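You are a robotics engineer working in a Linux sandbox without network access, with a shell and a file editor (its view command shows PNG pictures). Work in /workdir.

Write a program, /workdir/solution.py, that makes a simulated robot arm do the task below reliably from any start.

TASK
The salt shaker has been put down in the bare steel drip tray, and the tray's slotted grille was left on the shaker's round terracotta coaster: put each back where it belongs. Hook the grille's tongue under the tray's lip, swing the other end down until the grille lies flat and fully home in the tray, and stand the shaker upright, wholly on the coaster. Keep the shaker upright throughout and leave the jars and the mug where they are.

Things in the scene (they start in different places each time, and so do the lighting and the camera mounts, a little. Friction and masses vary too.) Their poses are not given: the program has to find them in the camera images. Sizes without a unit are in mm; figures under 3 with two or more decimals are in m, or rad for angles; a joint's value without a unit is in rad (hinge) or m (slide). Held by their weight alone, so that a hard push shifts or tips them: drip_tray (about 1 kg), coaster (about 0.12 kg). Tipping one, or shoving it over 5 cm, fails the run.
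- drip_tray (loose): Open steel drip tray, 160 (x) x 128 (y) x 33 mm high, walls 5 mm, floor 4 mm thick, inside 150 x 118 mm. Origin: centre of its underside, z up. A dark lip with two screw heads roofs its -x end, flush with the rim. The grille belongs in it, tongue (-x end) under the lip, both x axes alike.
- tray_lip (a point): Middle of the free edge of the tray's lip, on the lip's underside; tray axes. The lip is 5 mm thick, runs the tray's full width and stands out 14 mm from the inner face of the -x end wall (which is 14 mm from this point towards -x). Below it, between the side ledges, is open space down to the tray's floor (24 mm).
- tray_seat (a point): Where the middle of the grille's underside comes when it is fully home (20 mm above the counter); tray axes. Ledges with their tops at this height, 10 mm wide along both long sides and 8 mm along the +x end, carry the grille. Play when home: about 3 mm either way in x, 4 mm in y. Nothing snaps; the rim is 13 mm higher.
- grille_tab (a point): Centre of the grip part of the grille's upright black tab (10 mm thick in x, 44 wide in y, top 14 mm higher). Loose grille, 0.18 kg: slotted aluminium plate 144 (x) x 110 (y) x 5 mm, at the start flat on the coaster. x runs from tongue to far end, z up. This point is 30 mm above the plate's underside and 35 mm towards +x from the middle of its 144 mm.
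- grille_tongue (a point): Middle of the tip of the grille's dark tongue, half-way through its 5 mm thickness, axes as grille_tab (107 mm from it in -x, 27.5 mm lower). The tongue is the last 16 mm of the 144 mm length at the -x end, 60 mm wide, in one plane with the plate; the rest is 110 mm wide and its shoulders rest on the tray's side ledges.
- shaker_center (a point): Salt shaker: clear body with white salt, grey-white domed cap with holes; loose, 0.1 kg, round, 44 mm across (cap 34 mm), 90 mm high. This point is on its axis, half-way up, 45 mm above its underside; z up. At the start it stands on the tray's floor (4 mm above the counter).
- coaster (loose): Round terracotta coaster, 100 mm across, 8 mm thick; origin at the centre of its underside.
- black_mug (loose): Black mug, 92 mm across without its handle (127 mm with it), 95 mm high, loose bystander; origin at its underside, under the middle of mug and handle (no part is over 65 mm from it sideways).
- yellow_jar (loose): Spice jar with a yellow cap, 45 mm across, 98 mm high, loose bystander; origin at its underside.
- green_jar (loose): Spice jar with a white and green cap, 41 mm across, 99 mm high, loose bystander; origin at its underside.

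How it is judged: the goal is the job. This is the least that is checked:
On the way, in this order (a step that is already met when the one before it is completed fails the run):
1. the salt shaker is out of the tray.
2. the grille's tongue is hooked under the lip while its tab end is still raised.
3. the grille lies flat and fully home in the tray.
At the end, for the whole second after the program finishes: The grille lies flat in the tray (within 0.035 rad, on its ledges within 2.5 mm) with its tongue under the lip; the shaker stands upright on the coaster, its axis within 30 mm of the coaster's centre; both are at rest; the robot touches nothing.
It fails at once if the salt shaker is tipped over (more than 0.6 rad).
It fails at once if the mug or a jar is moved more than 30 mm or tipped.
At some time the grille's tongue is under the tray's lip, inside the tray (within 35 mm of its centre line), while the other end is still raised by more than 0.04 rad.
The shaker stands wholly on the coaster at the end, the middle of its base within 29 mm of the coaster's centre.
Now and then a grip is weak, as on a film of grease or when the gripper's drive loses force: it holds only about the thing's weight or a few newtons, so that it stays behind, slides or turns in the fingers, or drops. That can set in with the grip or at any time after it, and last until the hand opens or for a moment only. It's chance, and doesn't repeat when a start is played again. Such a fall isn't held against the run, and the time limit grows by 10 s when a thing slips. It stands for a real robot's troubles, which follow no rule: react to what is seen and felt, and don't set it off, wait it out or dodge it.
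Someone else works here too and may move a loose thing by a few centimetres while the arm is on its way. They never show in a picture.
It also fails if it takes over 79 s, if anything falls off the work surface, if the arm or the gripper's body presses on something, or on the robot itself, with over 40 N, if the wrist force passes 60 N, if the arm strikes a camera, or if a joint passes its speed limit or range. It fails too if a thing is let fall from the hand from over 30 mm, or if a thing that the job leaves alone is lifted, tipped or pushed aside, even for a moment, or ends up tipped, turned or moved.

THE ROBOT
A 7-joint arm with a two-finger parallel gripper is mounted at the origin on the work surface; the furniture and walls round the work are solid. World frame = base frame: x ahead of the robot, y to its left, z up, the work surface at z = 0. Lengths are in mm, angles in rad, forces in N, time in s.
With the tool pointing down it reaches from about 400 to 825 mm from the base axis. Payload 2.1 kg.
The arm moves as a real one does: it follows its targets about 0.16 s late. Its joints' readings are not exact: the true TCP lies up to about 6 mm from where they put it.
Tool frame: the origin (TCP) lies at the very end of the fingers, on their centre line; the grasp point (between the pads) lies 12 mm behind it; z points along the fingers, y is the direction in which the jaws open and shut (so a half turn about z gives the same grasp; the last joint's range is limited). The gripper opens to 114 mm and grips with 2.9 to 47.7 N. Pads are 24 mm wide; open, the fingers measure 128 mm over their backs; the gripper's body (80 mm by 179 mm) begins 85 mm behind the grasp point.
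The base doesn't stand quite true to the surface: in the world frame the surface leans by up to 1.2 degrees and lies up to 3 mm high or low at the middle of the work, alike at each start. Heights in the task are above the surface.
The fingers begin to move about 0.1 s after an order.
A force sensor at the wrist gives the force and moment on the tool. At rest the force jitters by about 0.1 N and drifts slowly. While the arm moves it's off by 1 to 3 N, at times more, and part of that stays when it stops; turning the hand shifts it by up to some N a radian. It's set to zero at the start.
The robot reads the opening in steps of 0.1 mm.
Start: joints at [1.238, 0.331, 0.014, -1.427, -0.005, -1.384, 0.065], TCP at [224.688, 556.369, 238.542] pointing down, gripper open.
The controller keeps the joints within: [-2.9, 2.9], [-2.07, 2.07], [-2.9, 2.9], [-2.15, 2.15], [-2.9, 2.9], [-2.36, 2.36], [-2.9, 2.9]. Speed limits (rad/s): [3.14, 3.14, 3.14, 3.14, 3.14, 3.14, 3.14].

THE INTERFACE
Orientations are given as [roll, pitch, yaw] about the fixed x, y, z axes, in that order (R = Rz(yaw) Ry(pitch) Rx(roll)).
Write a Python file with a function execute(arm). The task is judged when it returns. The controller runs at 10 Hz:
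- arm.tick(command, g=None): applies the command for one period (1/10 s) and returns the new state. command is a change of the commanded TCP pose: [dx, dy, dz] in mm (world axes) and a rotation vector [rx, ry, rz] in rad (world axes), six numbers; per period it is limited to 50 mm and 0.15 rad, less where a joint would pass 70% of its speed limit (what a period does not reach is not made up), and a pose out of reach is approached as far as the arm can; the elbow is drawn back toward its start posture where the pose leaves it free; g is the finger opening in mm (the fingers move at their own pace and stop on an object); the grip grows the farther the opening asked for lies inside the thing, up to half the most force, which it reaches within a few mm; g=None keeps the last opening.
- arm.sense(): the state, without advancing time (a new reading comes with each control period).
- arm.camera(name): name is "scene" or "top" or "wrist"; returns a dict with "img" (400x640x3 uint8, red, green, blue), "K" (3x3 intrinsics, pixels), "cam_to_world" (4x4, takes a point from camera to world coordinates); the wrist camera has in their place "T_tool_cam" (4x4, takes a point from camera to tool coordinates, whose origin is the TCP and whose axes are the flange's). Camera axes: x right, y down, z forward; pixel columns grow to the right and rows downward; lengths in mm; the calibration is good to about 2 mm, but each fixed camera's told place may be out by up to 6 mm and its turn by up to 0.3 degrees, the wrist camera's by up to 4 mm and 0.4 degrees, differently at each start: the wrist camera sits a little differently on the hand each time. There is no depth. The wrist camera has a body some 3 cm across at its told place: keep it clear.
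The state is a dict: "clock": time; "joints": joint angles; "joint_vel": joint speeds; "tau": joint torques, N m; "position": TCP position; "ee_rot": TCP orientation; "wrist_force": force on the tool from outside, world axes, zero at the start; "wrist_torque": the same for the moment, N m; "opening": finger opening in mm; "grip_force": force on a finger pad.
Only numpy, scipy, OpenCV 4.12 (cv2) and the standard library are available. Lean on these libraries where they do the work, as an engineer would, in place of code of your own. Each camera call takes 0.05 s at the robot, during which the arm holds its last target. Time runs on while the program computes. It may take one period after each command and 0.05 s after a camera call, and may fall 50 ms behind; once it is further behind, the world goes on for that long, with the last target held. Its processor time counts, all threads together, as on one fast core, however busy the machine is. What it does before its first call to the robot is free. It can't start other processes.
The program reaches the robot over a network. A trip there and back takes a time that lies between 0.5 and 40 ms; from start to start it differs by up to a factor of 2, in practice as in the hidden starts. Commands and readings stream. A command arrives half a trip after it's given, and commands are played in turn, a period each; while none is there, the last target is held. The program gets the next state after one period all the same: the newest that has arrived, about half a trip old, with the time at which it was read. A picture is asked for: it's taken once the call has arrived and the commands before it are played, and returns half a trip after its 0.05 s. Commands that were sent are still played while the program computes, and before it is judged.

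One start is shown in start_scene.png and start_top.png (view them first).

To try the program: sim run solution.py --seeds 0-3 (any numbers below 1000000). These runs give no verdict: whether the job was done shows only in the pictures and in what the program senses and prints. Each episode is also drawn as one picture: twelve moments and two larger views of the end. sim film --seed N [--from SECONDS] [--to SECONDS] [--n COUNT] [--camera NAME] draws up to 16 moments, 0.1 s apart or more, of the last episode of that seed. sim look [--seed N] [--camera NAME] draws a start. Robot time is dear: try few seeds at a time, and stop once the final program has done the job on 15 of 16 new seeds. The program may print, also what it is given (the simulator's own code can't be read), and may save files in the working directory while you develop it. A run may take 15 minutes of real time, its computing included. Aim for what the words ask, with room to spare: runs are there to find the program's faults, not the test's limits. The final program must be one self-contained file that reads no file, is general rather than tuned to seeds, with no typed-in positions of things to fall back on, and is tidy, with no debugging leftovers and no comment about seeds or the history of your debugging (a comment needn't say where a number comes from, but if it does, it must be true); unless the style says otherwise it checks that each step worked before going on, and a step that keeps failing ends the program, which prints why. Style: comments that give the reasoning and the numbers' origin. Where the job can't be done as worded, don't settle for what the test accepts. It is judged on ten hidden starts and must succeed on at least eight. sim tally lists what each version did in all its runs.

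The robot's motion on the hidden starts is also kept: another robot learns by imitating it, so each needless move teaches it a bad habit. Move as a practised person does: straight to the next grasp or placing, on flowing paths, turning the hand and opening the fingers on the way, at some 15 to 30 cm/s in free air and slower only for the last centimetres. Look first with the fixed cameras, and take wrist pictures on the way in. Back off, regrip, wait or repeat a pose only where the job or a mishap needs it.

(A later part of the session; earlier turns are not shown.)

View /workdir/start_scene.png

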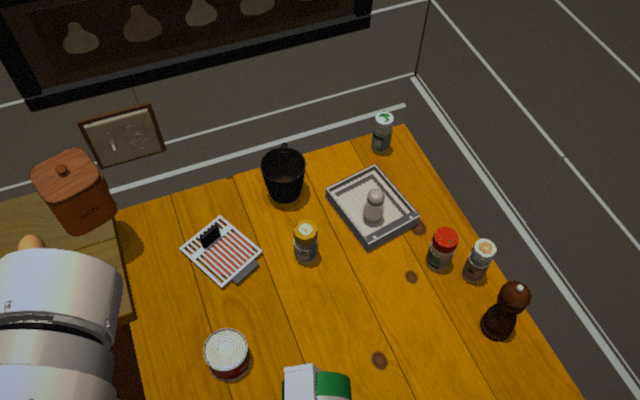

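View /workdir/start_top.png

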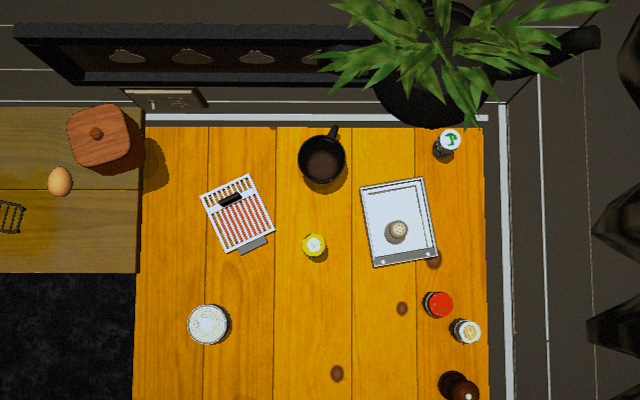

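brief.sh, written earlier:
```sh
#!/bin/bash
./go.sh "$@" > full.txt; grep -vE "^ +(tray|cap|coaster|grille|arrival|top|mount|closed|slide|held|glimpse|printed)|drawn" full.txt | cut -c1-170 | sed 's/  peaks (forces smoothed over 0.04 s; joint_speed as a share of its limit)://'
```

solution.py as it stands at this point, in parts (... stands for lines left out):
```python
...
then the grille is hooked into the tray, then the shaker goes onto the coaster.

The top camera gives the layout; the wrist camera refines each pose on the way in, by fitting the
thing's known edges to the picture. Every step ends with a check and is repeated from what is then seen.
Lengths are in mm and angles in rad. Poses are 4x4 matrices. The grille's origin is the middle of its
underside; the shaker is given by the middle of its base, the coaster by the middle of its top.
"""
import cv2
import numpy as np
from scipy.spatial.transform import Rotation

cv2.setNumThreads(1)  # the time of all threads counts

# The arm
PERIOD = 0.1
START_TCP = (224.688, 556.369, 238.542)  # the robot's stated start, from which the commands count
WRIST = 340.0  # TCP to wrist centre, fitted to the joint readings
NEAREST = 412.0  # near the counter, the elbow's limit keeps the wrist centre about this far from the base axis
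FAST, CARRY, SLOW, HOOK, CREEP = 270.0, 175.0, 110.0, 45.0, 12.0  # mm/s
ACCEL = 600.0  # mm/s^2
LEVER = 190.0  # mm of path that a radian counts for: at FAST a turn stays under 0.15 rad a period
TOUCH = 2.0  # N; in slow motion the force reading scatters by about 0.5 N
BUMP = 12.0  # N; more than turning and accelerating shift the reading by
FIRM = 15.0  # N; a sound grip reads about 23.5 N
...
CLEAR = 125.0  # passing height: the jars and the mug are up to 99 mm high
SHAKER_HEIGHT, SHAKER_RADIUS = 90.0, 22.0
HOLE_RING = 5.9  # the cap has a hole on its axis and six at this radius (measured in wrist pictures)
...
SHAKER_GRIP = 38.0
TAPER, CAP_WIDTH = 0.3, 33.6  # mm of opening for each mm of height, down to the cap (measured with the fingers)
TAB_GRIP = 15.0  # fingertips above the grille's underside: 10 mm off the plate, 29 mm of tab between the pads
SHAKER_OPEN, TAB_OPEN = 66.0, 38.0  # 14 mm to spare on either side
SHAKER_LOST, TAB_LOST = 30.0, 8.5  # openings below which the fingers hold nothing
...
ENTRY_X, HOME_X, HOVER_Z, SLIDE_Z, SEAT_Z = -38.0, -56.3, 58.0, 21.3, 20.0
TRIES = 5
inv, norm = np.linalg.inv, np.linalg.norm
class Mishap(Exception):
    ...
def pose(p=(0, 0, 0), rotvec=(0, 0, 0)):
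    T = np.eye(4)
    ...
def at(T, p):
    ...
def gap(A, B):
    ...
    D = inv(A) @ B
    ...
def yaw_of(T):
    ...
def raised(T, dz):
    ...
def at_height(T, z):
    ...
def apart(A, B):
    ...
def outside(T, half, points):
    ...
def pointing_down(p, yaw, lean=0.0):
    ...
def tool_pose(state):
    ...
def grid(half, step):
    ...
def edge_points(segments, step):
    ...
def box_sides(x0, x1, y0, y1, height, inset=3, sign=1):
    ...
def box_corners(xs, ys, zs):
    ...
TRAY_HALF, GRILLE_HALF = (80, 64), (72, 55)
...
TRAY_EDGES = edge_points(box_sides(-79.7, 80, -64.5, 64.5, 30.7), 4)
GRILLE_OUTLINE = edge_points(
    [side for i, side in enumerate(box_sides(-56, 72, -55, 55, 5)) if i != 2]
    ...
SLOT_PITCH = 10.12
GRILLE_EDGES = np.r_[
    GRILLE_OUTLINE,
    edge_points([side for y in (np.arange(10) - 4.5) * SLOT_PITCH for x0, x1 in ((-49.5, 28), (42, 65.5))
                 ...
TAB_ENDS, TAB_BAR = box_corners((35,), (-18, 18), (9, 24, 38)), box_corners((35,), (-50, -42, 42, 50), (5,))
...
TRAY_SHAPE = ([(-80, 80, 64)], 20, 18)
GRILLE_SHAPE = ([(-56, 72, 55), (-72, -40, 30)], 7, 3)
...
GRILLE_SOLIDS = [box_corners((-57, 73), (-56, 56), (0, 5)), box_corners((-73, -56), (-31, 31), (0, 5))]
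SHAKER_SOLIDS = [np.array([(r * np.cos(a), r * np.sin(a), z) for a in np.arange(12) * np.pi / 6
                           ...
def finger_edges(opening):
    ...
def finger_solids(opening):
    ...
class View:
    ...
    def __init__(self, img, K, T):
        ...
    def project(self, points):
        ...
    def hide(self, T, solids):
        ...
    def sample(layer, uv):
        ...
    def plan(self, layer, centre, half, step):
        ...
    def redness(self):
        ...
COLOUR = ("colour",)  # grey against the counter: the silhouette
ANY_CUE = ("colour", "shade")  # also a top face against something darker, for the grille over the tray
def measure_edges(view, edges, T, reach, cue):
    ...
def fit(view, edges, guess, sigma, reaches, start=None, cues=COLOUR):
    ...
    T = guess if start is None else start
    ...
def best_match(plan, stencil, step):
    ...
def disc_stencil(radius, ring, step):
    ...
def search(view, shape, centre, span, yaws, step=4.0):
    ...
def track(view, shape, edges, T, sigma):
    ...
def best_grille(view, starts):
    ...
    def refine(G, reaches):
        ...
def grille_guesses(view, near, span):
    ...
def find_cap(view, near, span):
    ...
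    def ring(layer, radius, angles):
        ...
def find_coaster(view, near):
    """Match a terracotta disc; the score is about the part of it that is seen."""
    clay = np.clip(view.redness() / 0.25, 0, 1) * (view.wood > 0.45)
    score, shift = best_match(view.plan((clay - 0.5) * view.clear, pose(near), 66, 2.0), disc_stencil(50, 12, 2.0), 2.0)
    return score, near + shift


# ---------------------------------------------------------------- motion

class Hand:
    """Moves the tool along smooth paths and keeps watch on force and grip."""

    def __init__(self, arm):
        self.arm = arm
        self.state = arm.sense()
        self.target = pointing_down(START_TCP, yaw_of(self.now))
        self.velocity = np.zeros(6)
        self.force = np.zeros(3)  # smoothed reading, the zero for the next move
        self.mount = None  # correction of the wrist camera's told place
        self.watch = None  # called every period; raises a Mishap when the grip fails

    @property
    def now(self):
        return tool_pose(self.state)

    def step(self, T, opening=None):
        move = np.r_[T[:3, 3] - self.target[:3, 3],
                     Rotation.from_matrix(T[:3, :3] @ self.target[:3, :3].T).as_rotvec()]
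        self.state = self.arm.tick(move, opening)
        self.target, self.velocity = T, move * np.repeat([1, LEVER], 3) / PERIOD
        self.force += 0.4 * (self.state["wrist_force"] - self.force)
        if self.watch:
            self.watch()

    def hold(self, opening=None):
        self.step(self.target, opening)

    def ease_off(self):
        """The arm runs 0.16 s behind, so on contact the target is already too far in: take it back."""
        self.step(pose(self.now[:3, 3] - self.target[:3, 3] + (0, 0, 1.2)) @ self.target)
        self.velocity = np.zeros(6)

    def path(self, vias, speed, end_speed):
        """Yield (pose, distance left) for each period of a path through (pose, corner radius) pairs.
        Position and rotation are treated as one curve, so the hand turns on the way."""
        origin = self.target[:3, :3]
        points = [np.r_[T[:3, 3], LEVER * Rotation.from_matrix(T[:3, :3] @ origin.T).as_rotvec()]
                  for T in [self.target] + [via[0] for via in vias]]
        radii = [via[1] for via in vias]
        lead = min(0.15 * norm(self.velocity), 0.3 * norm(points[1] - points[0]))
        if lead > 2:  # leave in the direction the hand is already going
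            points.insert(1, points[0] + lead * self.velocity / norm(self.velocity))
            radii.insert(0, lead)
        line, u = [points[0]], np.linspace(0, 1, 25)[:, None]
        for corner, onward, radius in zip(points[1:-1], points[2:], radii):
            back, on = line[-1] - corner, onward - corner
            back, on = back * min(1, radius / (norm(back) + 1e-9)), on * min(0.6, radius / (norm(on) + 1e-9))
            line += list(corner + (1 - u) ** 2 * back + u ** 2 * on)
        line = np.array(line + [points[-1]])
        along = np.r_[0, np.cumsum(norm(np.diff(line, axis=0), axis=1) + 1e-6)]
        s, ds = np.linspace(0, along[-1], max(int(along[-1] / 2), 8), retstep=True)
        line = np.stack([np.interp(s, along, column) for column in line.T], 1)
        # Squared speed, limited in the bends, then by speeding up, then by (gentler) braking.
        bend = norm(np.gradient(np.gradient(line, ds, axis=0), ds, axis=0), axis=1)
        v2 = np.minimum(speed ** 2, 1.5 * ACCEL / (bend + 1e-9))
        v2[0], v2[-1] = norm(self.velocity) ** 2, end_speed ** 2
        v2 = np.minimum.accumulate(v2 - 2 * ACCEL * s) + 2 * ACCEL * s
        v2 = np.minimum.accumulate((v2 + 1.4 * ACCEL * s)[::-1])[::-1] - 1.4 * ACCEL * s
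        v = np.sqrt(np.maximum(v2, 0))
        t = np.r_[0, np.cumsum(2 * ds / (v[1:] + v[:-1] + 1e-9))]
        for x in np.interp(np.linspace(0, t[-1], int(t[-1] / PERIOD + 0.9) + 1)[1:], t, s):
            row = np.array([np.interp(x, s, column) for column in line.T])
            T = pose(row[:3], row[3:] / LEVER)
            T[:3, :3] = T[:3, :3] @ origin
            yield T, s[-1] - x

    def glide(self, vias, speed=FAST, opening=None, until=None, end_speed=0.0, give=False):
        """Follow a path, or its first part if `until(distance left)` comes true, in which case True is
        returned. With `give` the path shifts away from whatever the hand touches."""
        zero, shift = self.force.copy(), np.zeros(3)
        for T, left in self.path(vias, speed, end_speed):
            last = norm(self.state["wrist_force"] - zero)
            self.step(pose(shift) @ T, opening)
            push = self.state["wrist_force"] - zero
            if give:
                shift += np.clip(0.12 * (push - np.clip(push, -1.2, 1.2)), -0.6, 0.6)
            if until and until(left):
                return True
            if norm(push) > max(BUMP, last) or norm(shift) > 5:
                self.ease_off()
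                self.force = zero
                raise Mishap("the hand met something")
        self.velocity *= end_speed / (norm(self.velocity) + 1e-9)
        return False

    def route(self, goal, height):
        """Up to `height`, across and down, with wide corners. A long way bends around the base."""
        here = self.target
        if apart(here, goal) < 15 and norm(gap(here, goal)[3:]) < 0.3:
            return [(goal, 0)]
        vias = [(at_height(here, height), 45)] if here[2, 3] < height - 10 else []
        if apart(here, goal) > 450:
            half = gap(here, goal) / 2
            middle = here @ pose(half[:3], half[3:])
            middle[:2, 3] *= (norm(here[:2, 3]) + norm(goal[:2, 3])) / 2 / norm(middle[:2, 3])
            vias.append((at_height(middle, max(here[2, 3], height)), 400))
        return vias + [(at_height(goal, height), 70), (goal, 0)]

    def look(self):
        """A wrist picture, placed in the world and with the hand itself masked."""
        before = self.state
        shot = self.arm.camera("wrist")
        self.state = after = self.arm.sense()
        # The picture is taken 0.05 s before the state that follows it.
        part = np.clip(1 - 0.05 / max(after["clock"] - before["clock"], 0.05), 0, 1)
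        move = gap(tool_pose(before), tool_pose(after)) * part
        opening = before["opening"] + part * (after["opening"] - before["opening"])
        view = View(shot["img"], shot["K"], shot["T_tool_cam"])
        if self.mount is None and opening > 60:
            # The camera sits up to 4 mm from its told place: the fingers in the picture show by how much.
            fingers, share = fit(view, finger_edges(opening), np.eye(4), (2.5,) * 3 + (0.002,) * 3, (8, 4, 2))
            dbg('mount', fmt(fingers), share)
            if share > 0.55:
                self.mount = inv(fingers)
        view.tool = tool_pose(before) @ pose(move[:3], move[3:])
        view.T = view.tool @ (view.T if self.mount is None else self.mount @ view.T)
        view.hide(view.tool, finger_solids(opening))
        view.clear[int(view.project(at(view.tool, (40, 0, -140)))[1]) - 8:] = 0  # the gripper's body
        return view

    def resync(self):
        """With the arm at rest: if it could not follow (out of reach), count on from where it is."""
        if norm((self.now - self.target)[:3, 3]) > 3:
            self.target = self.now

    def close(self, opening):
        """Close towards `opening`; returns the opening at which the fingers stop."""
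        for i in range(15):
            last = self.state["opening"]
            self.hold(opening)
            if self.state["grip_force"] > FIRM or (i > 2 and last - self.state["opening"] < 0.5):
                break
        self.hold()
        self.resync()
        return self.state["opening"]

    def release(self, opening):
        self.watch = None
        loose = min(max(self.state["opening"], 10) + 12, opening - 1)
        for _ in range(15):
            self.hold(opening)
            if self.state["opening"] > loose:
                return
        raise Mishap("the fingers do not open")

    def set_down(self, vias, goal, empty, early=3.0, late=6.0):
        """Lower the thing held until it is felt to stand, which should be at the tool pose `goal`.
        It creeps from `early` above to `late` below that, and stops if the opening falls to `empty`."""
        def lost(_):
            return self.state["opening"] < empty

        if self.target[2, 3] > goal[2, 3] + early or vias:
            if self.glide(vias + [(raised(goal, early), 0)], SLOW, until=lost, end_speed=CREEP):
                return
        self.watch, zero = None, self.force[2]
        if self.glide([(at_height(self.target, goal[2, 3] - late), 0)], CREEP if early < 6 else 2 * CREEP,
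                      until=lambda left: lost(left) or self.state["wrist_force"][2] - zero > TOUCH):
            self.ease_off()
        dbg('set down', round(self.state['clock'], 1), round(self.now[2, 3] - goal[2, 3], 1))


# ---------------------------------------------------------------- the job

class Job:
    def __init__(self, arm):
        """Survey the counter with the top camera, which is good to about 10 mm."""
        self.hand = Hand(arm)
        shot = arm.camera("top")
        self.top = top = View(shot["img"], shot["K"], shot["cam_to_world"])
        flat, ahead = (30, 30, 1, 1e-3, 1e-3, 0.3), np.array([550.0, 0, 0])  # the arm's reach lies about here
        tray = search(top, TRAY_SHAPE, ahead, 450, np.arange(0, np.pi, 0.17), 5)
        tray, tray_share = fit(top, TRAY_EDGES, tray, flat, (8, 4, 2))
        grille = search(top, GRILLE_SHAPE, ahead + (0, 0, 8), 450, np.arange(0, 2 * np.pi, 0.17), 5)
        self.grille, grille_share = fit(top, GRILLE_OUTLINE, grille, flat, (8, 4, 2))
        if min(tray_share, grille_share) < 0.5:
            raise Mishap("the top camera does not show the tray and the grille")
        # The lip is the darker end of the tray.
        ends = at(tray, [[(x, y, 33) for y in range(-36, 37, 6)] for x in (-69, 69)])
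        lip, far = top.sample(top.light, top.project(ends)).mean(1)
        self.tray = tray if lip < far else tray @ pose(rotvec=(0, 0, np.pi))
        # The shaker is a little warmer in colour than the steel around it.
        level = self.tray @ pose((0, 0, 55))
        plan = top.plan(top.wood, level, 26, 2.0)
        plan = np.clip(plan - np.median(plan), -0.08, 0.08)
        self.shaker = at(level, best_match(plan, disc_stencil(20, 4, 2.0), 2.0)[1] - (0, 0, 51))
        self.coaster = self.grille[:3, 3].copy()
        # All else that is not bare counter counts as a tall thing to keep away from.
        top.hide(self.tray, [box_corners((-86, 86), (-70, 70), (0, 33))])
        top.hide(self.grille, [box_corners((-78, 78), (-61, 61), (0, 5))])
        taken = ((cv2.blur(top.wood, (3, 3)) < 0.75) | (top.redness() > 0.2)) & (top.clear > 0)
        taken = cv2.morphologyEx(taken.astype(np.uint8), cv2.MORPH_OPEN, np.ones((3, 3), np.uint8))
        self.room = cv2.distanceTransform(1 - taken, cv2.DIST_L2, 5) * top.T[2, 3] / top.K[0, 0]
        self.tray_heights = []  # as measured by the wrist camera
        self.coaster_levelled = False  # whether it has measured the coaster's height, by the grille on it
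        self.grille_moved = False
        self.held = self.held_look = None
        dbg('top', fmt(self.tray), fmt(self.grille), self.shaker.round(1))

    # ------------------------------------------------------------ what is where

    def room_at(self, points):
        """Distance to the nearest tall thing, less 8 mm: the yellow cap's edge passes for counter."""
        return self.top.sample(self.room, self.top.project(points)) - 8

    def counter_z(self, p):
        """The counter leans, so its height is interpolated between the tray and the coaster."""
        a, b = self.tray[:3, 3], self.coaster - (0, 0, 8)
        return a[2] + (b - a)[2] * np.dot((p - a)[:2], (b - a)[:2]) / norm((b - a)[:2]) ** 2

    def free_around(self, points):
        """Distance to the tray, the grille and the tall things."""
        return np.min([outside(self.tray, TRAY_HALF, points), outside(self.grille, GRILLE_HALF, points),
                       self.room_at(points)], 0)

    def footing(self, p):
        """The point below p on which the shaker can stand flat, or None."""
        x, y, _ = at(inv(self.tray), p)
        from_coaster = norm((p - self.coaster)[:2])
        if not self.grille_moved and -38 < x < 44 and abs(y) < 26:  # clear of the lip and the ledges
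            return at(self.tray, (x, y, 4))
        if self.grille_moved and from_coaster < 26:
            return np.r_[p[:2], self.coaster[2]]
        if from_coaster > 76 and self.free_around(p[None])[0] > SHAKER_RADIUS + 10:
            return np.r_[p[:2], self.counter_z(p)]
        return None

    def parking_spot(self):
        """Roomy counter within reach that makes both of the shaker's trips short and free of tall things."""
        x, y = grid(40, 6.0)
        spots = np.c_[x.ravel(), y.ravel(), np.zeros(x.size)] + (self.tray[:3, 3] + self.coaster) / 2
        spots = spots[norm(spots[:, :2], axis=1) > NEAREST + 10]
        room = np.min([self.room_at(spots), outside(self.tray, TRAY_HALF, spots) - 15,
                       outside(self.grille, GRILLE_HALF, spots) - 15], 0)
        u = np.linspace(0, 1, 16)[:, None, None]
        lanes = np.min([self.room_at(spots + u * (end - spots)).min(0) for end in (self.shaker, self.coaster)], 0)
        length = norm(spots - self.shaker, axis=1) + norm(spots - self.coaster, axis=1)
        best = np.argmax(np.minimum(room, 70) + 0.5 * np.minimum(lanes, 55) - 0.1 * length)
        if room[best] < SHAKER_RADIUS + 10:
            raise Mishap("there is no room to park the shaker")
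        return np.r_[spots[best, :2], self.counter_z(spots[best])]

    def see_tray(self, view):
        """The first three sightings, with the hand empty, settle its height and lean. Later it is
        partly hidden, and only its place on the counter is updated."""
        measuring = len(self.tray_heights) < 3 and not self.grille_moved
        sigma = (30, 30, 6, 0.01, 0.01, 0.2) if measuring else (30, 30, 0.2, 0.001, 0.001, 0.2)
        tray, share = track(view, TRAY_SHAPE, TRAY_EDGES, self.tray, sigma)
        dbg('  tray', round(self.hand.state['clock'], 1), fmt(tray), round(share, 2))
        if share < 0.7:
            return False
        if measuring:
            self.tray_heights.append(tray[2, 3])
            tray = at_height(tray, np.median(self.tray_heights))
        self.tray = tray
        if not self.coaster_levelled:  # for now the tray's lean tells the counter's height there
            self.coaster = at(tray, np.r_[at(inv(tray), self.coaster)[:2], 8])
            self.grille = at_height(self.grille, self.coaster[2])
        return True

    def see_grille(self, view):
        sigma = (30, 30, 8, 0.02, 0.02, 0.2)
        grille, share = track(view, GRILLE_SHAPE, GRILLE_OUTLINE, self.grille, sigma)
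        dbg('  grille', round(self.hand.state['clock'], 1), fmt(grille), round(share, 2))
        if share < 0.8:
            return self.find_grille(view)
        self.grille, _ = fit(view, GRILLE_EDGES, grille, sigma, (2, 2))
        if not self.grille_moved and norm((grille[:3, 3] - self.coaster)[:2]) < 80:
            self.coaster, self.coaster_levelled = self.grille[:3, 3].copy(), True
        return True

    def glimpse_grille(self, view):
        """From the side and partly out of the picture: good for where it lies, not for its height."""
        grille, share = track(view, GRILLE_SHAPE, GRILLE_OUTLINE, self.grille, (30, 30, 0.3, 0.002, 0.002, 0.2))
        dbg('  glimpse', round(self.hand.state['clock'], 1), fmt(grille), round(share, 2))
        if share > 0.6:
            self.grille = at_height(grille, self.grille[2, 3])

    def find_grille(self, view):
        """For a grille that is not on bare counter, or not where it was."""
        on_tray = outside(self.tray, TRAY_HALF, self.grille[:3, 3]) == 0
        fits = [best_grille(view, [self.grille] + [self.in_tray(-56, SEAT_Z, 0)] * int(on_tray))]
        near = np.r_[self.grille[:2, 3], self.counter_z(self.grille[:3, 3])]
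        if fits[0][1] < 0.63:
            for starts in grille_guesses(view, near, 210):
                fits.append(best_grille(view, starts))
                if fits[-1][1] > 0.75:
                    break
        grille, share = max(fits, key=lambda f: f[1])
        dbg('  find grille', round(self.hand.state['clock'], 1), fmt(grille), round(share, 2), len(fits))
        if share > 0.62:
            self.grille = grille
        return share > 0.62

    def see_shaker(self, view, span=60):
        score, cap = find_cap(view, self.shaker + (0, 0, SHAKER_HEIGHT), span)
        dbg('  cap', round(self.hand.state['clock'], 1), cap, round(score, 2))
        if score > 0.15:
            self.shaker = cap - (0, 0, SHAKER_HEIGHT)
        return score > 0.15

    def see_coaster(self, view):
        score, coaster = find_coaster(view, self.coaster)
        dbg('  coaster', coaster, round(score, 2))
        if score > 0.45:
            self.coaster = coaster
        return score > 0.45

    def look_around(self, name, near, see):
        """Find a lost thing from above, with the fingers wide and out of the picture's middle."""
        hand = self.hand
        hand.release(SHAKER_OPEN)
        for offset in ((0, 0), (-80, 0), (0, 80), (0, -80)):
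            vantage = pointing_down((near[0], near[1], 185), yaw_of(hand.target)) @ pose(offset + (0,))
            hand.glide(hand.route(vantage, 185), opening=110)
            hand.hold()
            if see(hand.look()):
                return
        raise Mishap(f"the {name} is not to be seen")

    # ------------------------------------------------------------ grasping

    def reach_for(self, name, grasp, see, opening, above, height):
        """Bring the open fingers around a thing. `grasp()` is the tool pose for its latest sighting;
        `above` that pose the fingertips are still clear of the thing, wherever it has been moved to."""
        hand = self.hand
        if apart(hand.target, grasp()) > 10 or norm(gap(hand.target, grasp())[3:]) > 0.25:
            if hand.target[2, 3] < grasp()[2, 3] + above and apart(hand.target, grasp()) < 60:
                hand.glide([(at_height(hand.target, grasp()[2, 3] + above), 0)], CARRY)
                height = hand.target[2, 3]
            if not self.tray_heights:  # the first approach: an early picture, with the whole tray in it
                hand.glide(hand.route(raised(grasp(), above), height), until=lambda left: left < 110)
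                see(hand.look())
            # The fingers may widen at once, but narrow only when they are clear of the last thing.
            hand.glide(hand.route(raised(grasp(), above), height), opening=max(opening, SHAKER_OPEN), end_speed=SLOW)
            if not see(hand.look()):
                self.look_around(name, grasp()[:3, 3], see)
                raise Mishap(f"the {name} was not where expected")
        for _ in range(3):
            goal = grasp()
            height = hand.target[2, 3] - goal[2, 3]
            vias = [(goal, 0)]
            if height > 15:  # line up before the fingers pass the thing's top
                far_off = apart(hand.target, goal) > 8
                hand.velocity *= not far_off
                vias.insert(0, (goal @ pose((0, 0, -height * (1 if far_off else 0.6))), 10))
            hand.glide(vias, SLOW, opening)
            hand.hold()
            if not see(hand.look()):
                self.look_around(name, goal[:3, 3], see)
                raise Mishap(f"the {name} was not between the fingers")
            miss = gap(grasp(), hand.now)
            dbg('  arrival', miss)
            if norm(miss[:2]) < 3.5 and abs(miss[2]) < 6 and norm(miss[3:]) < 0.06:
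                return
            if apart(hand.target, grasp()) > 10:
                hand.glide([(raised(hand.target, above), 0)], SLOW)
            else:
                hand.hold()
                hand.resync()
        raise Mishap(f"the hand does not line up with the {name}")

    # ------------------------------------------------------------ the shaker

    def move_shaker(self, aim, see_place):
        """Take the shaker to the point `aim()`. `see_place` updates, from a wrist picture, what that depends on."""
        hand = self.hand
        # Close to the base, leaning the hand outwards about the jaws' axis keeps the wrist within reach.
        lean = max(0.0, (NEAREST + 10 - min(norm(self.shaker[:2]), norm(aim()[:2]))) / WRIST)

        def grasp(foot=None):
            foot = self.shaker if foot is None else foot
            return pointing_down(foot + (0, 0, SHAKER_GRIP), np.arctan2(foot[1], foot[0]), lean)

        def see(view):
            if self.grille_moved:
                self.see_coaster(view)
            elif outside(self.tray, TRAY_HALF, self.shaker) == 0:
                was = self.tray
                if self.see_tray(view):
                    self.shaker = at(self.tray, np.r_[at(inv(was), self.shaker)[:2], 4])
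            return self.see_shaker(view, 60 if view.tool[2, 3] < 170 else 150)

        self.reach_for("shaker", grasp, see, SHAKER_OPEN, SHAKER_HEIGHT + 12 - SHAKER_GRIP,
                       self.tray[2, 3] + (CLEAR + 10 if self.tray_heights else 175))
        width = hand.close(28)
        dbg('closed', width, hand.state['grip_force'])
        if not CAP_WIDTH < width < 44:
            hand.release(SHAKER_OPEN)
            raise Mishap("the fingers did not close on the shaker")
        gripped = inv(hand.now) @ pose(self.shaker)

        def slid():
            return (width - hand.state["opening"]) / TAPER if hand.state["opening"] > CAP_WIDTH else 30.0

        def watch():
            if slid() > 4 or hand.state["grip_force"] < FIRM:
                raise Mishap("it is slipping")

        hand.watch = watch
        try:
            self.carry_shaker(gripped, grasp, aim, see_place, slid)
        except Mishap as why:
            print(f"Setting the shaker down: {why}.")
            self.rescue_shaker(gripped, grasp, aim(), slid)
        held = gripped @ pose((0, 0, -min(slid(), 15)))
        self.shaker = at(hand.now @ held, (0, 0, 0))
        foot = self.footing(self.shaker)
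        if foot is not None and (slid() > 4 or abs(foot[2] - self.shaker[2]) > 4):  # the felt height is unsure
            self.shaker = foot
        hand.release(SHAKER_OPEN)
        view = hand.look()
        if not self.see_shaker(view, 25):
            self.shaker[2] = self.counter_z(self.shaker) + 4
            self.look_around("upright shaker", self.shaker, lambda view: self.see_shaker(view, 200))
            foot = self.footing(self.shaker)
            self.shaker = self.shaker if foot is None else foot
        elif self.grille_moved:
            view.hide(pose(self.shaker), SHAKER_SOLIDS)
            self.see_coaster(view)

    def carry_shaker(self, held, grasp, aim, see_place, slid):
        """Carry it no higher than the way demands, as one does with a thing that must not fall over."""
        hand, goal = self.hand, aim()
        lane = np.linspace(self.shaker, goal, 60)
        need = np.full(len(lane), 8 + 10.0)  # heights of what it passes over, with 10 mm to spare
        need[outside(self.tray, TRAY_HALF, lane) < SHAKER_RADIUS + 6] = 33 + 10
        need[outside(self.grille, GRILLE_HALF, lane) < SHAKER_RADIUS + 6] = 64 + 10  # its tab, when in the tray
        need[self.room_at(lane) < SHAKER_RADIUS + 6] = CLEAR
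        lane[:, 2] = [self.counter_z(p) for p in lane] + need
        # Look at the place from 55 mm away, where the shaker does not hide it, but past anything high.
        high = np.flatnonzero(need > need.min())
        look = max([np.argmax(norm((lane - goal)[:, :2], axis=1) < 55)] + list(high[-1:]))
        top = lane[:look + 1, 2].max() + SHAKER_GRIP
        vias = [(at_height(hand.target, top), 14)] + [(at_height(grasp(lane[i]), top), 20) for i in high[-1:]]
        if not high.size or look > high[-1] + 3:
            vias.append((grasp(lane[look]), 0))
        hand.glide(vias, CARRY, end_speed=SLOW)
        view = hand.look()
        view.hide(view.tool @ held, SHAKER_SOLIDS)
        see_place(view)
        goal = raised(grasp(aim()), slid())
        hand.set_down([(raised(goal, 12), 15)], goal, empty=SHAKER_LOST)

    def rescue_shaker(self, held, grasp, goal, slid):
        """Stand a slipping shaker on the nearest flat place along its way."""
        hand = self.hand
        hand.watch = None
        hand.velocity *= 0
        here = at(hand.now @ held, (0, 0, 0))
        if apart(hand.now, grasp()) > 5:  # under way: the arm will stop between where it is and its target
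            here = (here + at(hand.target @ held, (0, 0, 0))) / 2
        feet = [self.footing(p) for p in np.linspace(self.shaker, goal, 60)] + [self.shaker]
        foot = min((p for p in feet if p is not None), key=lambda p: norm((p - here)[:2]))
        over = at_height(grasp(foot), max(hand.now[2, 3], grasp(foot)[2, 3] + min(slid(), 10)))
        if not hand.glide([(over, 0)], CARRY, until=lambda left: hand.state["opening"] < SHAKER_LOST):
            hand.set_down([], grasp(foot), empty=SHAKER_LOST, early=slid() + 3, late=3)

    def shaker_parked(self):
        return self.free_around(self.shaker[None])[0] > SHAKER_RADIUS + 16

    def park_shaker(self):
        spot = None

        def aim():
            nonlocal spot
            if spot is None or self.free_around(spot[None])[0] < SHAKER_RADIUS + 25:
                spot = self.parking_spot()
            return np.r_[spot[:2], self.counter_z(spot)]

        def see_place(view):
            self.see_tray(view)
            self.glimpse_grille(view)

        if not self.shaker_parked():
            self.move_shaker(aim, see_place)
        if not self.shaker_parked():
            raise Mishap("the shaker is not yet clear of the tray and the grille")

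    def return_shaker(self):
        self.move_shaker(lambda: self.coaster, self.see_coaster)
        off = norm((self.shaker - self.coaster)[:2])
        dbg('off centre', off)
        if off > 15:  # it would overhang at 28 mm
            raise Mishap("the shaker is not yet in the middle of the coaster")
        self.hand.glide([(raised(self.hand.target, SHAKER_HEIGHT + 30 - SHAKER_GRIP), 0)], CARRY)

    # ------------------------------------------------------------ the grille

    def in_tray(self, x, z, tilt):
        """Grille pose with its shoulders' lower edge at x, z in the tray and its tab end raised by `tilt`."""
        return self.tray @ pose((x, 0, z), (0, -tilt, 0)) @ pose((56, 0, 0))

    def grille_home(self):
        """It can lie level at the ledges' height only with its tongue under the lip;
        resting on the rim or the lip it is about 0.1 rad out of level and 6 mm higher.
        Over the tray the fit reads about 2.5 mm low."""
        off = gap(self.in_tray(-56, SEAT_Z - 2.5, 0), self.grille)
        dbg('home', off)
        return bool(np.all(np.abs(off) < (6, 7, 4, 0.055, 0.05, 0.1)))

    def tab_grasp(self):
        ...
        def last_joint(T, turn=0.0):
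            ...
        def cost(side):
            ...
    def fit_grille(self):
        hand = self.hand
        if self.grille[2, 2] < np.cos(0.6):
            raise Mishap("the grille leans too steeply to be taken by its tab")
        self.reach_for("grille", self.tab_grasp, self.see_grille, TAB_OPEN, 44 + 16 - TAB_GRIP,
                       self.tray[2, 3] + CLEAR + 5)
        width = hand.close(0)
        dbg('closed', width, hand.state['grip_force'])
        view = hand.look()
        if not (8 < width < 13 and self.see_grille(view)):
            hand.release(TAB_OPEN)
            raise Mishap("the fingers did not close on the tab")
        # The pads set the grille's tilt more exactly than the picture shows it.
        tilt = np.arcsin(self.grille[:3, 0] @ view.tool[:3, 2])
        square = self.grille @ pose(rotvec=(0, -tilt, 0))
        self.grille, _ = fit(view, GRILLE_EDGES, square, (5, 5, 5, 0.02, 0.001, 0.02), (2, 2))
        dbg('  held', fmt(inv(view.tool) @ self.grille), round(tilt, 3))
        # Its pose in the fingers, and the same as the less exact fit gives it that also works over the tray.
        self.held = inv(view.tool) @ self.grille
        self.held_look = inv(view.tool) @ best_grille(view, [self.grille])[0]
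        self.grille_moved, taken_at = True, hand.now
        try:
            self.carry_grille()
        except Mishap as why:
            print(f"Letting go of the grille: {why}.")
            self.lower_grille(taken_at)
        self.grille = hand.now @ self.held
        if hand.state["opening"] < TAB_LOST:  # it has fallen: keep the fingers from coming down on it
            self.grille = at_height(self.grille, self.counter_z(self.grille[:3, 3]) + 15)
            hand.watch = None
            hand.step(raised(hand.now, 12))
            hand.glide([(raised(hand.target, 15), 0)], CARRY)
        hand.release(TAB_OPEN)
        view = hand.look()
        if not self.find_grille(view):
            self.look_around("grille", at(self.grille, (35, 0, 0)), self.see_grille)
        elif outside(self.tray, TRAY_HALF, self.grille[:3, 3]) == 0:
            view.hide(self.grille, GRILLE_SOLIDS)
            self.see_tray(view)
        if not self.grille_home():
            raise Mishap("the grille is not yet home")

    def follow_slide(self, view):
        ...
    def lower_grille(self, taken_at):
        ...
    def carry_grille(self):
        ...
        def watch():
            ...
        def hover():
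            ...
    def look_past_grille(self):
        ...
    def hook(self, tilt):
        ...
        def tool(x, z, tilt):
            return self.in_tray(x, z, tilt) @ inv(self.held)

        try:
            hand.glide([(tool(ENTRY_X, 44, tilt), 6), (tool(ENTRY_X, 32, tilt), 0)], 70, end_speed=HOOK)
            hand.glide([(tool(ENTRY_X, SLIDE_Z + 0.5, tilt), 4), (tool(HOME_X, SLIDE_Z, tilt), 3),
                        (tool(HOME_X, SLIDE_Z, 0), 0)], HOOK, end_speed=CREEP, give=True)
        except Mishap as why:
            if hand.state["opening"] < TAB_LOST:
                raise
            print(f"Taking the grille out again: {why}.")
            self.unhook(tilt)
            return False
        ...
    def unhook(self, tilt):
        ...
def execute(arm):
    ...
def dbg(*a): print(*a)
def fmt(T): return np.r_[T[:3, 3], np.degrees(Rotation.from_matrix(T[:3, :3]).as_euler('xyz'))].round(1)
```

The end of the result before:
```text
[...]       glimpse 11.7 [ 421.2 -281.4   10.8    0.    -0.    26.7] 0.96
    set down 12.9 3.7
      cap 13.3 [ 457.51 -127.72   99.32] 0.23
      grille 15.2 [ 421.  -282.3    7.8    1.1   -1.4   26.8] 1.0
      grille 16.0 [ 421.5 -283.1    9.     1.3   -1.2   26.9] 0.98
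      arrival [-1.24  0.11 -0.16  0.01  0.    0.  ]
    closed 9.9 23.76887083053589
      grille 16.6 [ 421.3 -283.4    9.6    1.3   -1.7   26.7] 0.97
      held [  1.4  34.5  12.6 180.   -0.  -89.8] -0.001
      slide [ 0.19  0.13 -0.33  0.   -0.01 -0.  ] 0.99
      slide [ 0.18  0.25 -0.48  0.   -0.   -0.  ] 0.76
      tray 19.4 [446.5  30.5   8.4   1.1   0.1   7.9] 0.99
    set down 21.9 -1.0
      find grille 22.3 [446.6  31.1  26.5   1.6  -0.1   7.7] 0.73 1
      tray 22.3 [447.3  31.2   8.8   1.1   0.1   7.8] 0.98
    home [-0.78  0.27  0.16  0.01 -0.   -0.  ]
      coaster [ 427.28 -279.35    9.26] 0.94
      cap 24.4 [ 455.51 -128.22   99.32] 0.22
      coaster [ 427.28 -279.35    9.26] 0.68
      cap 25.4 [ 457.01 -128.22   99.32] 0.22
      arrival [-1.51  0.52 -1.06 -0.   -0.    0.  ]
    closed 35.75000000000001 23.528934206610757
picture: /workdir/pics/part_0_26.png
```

```bash
cd /workdir; python3 - <<'E'
s=open('solution.py').read()
def rep(a,b):
    global s
    assert s.count(a)==1,(a,s.count(a))
    s=s.replace(a,b)
def between(a,b,new):
    global s
    i=s.index(a);j=s.index(b,i);s=s[:i]+new+s[j:]
rep("import cv2\n","from contextlib import suppress\n\nimport cv2\n")
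between("    def footing(","    def parking_spot(",'''    def ground(self, p):
        """The point below p on the tray's floor, the coaster or the counter."""
        if outside(self.tray, TRAY_HALF, p) == 0:
            return at(self.tray, np.r_[at(inv(self.tray), p)[:2], 4])
        return np.r_[p[:2], self.coaster[2] if norm((p - self.coaster)[:2]) < 50 else self.counter_z(p)]

    def can_stand(self, p):
        """Whether the shaker's whole base would be supported at p."""
        x, y, _ = at(inv(self.tray), p)
        from_coaster = norm((p - self.coaster)[:2])
        if not self.grille_moved and -38 < x < 44 and abs(y) < 26:  # clear of the lip and the ledges
            return True
        if self.grille_moved and from_coaster < 26:
            return True
        return from_coaster > 76 and self.free_around(p[None])[0] > SHAKER_RADIUS + 10

''')
between("    def see_shaker(","    # ------------------------------------------------------------ grasping",'''    def see_shaker(self, view):
        span = 60 if view.tool[2, 3] < 160 else 160  # as far as the picture shows from that height
        score, cap = find_cap(view, self.ground(self.shaker) + (0, 0, SHAKER_HEIGHT), span)
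        dbg('  cap', round(self.hand.state['clock'], 1), cap, round(score, 2))
        if score > 0.15:
            self.shaker = self.ground(cap)
        return score > 0.15

    def see_coaster(self, view):
        score, coaster = find_coaster(view, self.coaster)
        dbg('  coaster', coaster, round(score, 2))
        if score > 0.36:
            self.coaster = coaster
        return score > 0.36

    def look_around(self, name, near, see):
        """Find a lost thing from above; the other vantage points show what the hand hides from the first."""
        hand = self.hand
        for offset in ((0, 0, 0), (-80, 0, 0), (0, 70, 0), (0, -70, 0)):
            vantage = pointing_down((near[0], near[1], 185), yaw_of(hand.target)) @ pose(offset)
            hand.glide(hand.route(vantage, 185), opening=SHAKER_OPEN)
            hand.hold()
            if see(hand.look()):
                return
        raise Mishap(f"the {name} is not to be seen")

''')
between("    def move_shaker(","    def carry_shaker(",'''    def move_shaker(self, aim, see_place):
        """Take the shaker to the point `aim()`; `see_place` updates from a wrist picture what that depends on.
        Returns a picture of the shaker standing free, which after a slip may be short of the goal."""
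        hand, goal = self.hand, aim()
        # Close to the base, leaning the hand outwards about the jaws' axis keeps the wrist within reach.
        lean = max(0.0, (NEAREST + 10 - min(norm(self.shaker[:2]), norm(goal[:2]))) / WRIST)

        def grasp(foot=None):
            foot = self.shaker if foot is None else foot
            return pointing_down(foot + (0, 0, SHAKER_GRIP), np.arctan2(foot[1], foot[0]), lean)

        def see(view):
            if self.grille_moved:
                self.see_coaster(view)
            elif outside(self.tray, TRAY_HALF, self.shaker) == 0:
                was = self.tray
                self.see_tray(view)
                self.shaker = at(self.tray @ inv(was), self.shaker)
            return self.see_shaker(view)

        self.reach_for("shaker", grasp, see, SHAKER_OPEN, SHAKER_HEIGHT + 12 - SHAKER_GRIP,
                       self.tray[2, 3] + (CLEAR + 10 if self.tray_heights else 175))
        width = hand.close(28)
        dbg('closed', width, hand.state['grip_force'])
        if not (CAP_WIDTH < width < 44 and hand.state["grip_force"] > FIRM):
            hand.release(SHAKER_OPEN)
            raise Mishap("no firm grip on the shaker")
        held = inv(hand.now) @ pose(self.shaker)

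        def slid():
            return (width - hand.state["opening"]) / TAPER

        def watch():
            if abs(slid()) > 4 or hand.state["grip_force"] < FIRM:
                raise Mishap("it is slipping")

        hand.watch = watch
        try:
            self.carry_shaker(held, grasp, aim, see_place, slid)
        except Mishap as why:
            print(f"Setting the shaker down: {why}.")
            with suppress(Mishap):  # meeting something on the way down means that it has landed
                self.rescue_shaker(held, grasp, goal)
        self.shaker = self.ground(at(hand.now @ held, (0, 0, 0)))
        hand.release(SHAKER_OPEN)
        view = hand.look()
        if not self.see_shaker(view):
            self.look_around("upright shaker", self.shaker, self.see_shaker)
            view = hand.look()
        return view

''')
between("    def rescue_shaker(","    def shaker_parked(",'''    def rescue_shaker(self, held, grasp, goal):
        """Stop, and stand a slipping shaker on the nearest flat place along its way."""
        hand = self.hand
        hand.watch = None
        # Still above its start, the shaker may be standing there: don't drag it. Under way, the arm can stop
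        # half-way between where it is and its target.
        stop = hand.now[:3, 3] + 0.5 * (hand.target - hand.now)[:3, 3] * (apart(hand.now, grasp()) > 5)
        hand.step(pose(stop - hand.target[:3, 3]) @ hand.target)
        hand.velocity *= 0
        here = at(hand.target @ held, (0, 0, 0))
        feet = [self.ground(p) for p in np.linspace(self.shaker, goal, 60) if self.can_stand(p)] + [self.shaker]
        down = grasp(min(feet, key=lambda p: norm((p - here)[:2])))

        def lost(_=None):
            return hand.state["opening"] < SHAKER_LOST

        if not (lost() or hand.glide([(at_height(down, max(stop[2], down[2, 3])), 0)], CARRY, until=lost)):
            hand.set_down([], down, empty=SHAKER_LOST, early=35, late=2)  # it may hang that much lower now

''')
between("    def return_shaker(","    # ------------------------------------------------------------ the grille",'''    def return_shaker(self):
        def see(view):
            view.hide(pose(self.shaker), SHAKER_SOLIDS)
            return self.see_coaster(view)

        def off_centre():
            return norm((self.shaker - self.coaster)[:2]) > 15  # it would overhang at 28 mm

        view = self.move_shaker(lambda: self.coaster, self.see_coaster)
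        if not see(view) and not off_centre():
            self.look_around("coaster", self.coaster, see)
        dbg('off centre', norm((self.shaker - self.coaster)[:2]))
        if off_centre():
            raise Mishap("the shaker is not yet in the middle of the coaster")
        above = self.shaker[2] + SHAKER_HEIGHT + 30
        self.hand.glide([(at_height(self.hand.target, max(above, self.hand.target[2, 3])), 0)], CARRY)

''')
rep('''        if share > 0.62:
            self.grille = grille
''','''        if share > 0.62:  # over the tray only shade shows the edges, which puts the grille about 2.5 mm too low
            self.grille = raised(grille, 2.5 * (outside(self.tray, TRAY_HALF, grille[:3, 3]) == 0))
''')
rep('''6 mm higher.
        Over the tray the fit reads about 2.5 mm low."""''','''6 mm higher."""''')
rep("SEAT_Z - 2.5, 0)","SEAT_Z, 0)")
between("        view = hand.look()\n        if not (8 < width","        # Its pose in the fingers",'''        view = hand.look()
        if not (TAB_LOST < width < 13 and hand.state["grip_force"] > FIRM and self.see_grille(view)):
            hand.release(TAB_OPEN)
            raise Mishap("no firm grip on the tab")
        # The pads set the grille's tilt more exactly than the picture shows it.
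        self.grille = self.grille @ pose(rotvec=(0, -np.arcsin(self.grille[:3, 0] @ view.tool[:3, 2]), 0))
        dbg('  held', fmt(inv(view.tool) @ self.grille))
''')
rep('''            self.lower_grille(taken_at)
''','''            with suppress(Mishap):  # meeting something on the way down means that it has landed
                self.lower_grille(taken_at)
''')
open('solution.py','w').write(s)
E
sed "s/COND/d>25/" sdrop.tpl > drop.txt;  ./brief.sh 27 drop.txt; sed "s/COND/second and d>20/" sdrop.tpl > drop.txt;  ./brief.sh 28 drop.txt;  sed "s/COND/d<25 and z<95/" drop.tpl > drop.txt;  ./brief.sh 29 drop.txt; sed "s/COND/d<230 and z>100/" drop.tpl > drop.txt;  ./brief.sh 30 drop.txt
```

```text
seed 27: ran (29.98 s)
 {'wrist_N': 14.85, 'joint_speed': 0.44}
    DROP 6.8083 44.47764264617965 29.406009806929116 0.0 274.93583868151507
    Setting the shaker down: it is slipping.
    set down 9.0 12.6
    Parking the shaker: the shaker is not yet clear of the tray and the grille.
    set down 12.3 0.6
    set down 21.1 0.0
      find grille 21.4 [ 430.7 -271.8   19.1    1.3    0.6   -4.8] 0.73 1
    home [-1.55  1.85 -1.06  0.01  0.02  0.01]
    set down 27.4 -0.2
    off centre 1.8384462826110288
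    Done: the grille is home and the shaker stands on its coaster.
1 run
seed 28: ran (31.67 s, 0.05 s of it while the program computed)
 {'wrist_N': 13.92, 'joint_speed': 0.46}
    set down 7.7 -0.9
    set down 16.8 -1.3
      find grille 17.2 [456.8  48.3  28.4   1.3  -0.5 -15.6] 0.69 1
    home [-0.75 -1.45  1.22  0.01 -0.01 -0.  ]
    Setting the shaker down: it is slipping.
    set down 21.6 0.1
    off centre 157.38327079097962
    Standing the shaker on the coaster: the shaker is not yet in the middle of the coaster.
    DROP 23.4333 17.338335156994845 22.23596211464297 146.29535301001053 134.4096695695676
    Setting the shaker down: it is slipping.
    set down 24.3 19.1
    off centre 104.43424971357655
    Standing the shaker on the coaster: the shaker is not yet in the middle of the coaster.
    set down 29.1 0.4
    off centre 2.3957489086384247
    Done: the grille is home and the shaker stands on its coaster.
1 run
seed 29: ran (17.27 s, 0.05 s of it while the program computed)
 {'wrist_N': 30.97, 'joint_speed': 0.37}
    set down 7.8 -0.4
    DROP 14.3333 [18.19  0.41 79.65]
    Letting go of the grille: it has slipped out.
    Fitting the grille: the hand met something.
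    Fitting the grille: the hand met something.
    Fitting the grille: the hand met something.
    Fitting the grille: the hand met something.
    Fitting the grille: the hand met something.
    Stopped: fitting the grille failed 5 times.
1 run
seed 30: ran (27.97 s, 2.77 s of it while the program computed)
 {'wrist_N': 14.46, 'joint_speed': 0.48}
    set down 7.4 0.5
    DROP 12.6417 [ -14.48 -202.71  135.36]
    Letting go of the grille: it has slipped out.
      find grille 14.0 [425.3 -68.2  36.2  19.1 -17.1  11.6] 0.87 3
    home [ -21.19 -102.95   11.25    0.33   -0.27    0.19]
    Fitting the grille: the grille is not yet home.
      find grille 15.3 [425.5 -65.3  34.1  19.2 -17.3  11.7] 0.57 5
      find grille 17.5 [425.3 -68.3  36.7  19.  -17.3  11.7] 0.68 1
    Fitting the grille: the grille was not where expected.
      find grille 18.5 [426.1 -65.7  33.9  19.1 -17.3  11.6] 0.56 5
      find grille 20.5 [425.3 -68.3  36.6  18.8 -17.3  11.7] 0.67 1
    Fitting the grille: the grille was not where expected.
      find grille 21.5 [426.1 -65.2  33.8  19.1 -17.2  11.7] 0.59 5
      find grille 23.5 [425.3 -68.3  36.7  18.9 -17.3  11.7] 0.67 1
    Fitting the grille: the grille was not where expected.
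      find grille 24.5 [426.2 -65.2  33.9  19.1 -17.3  11.7] 0.58 5
      find grille 26.7 [425.3 -68.3  36.7  18.8 -17.3  11.7] 0.67 1
    Fitting the grille: the grille was not where expected.
    Stopped: fitting the grille failed 5 times.
1 run
```

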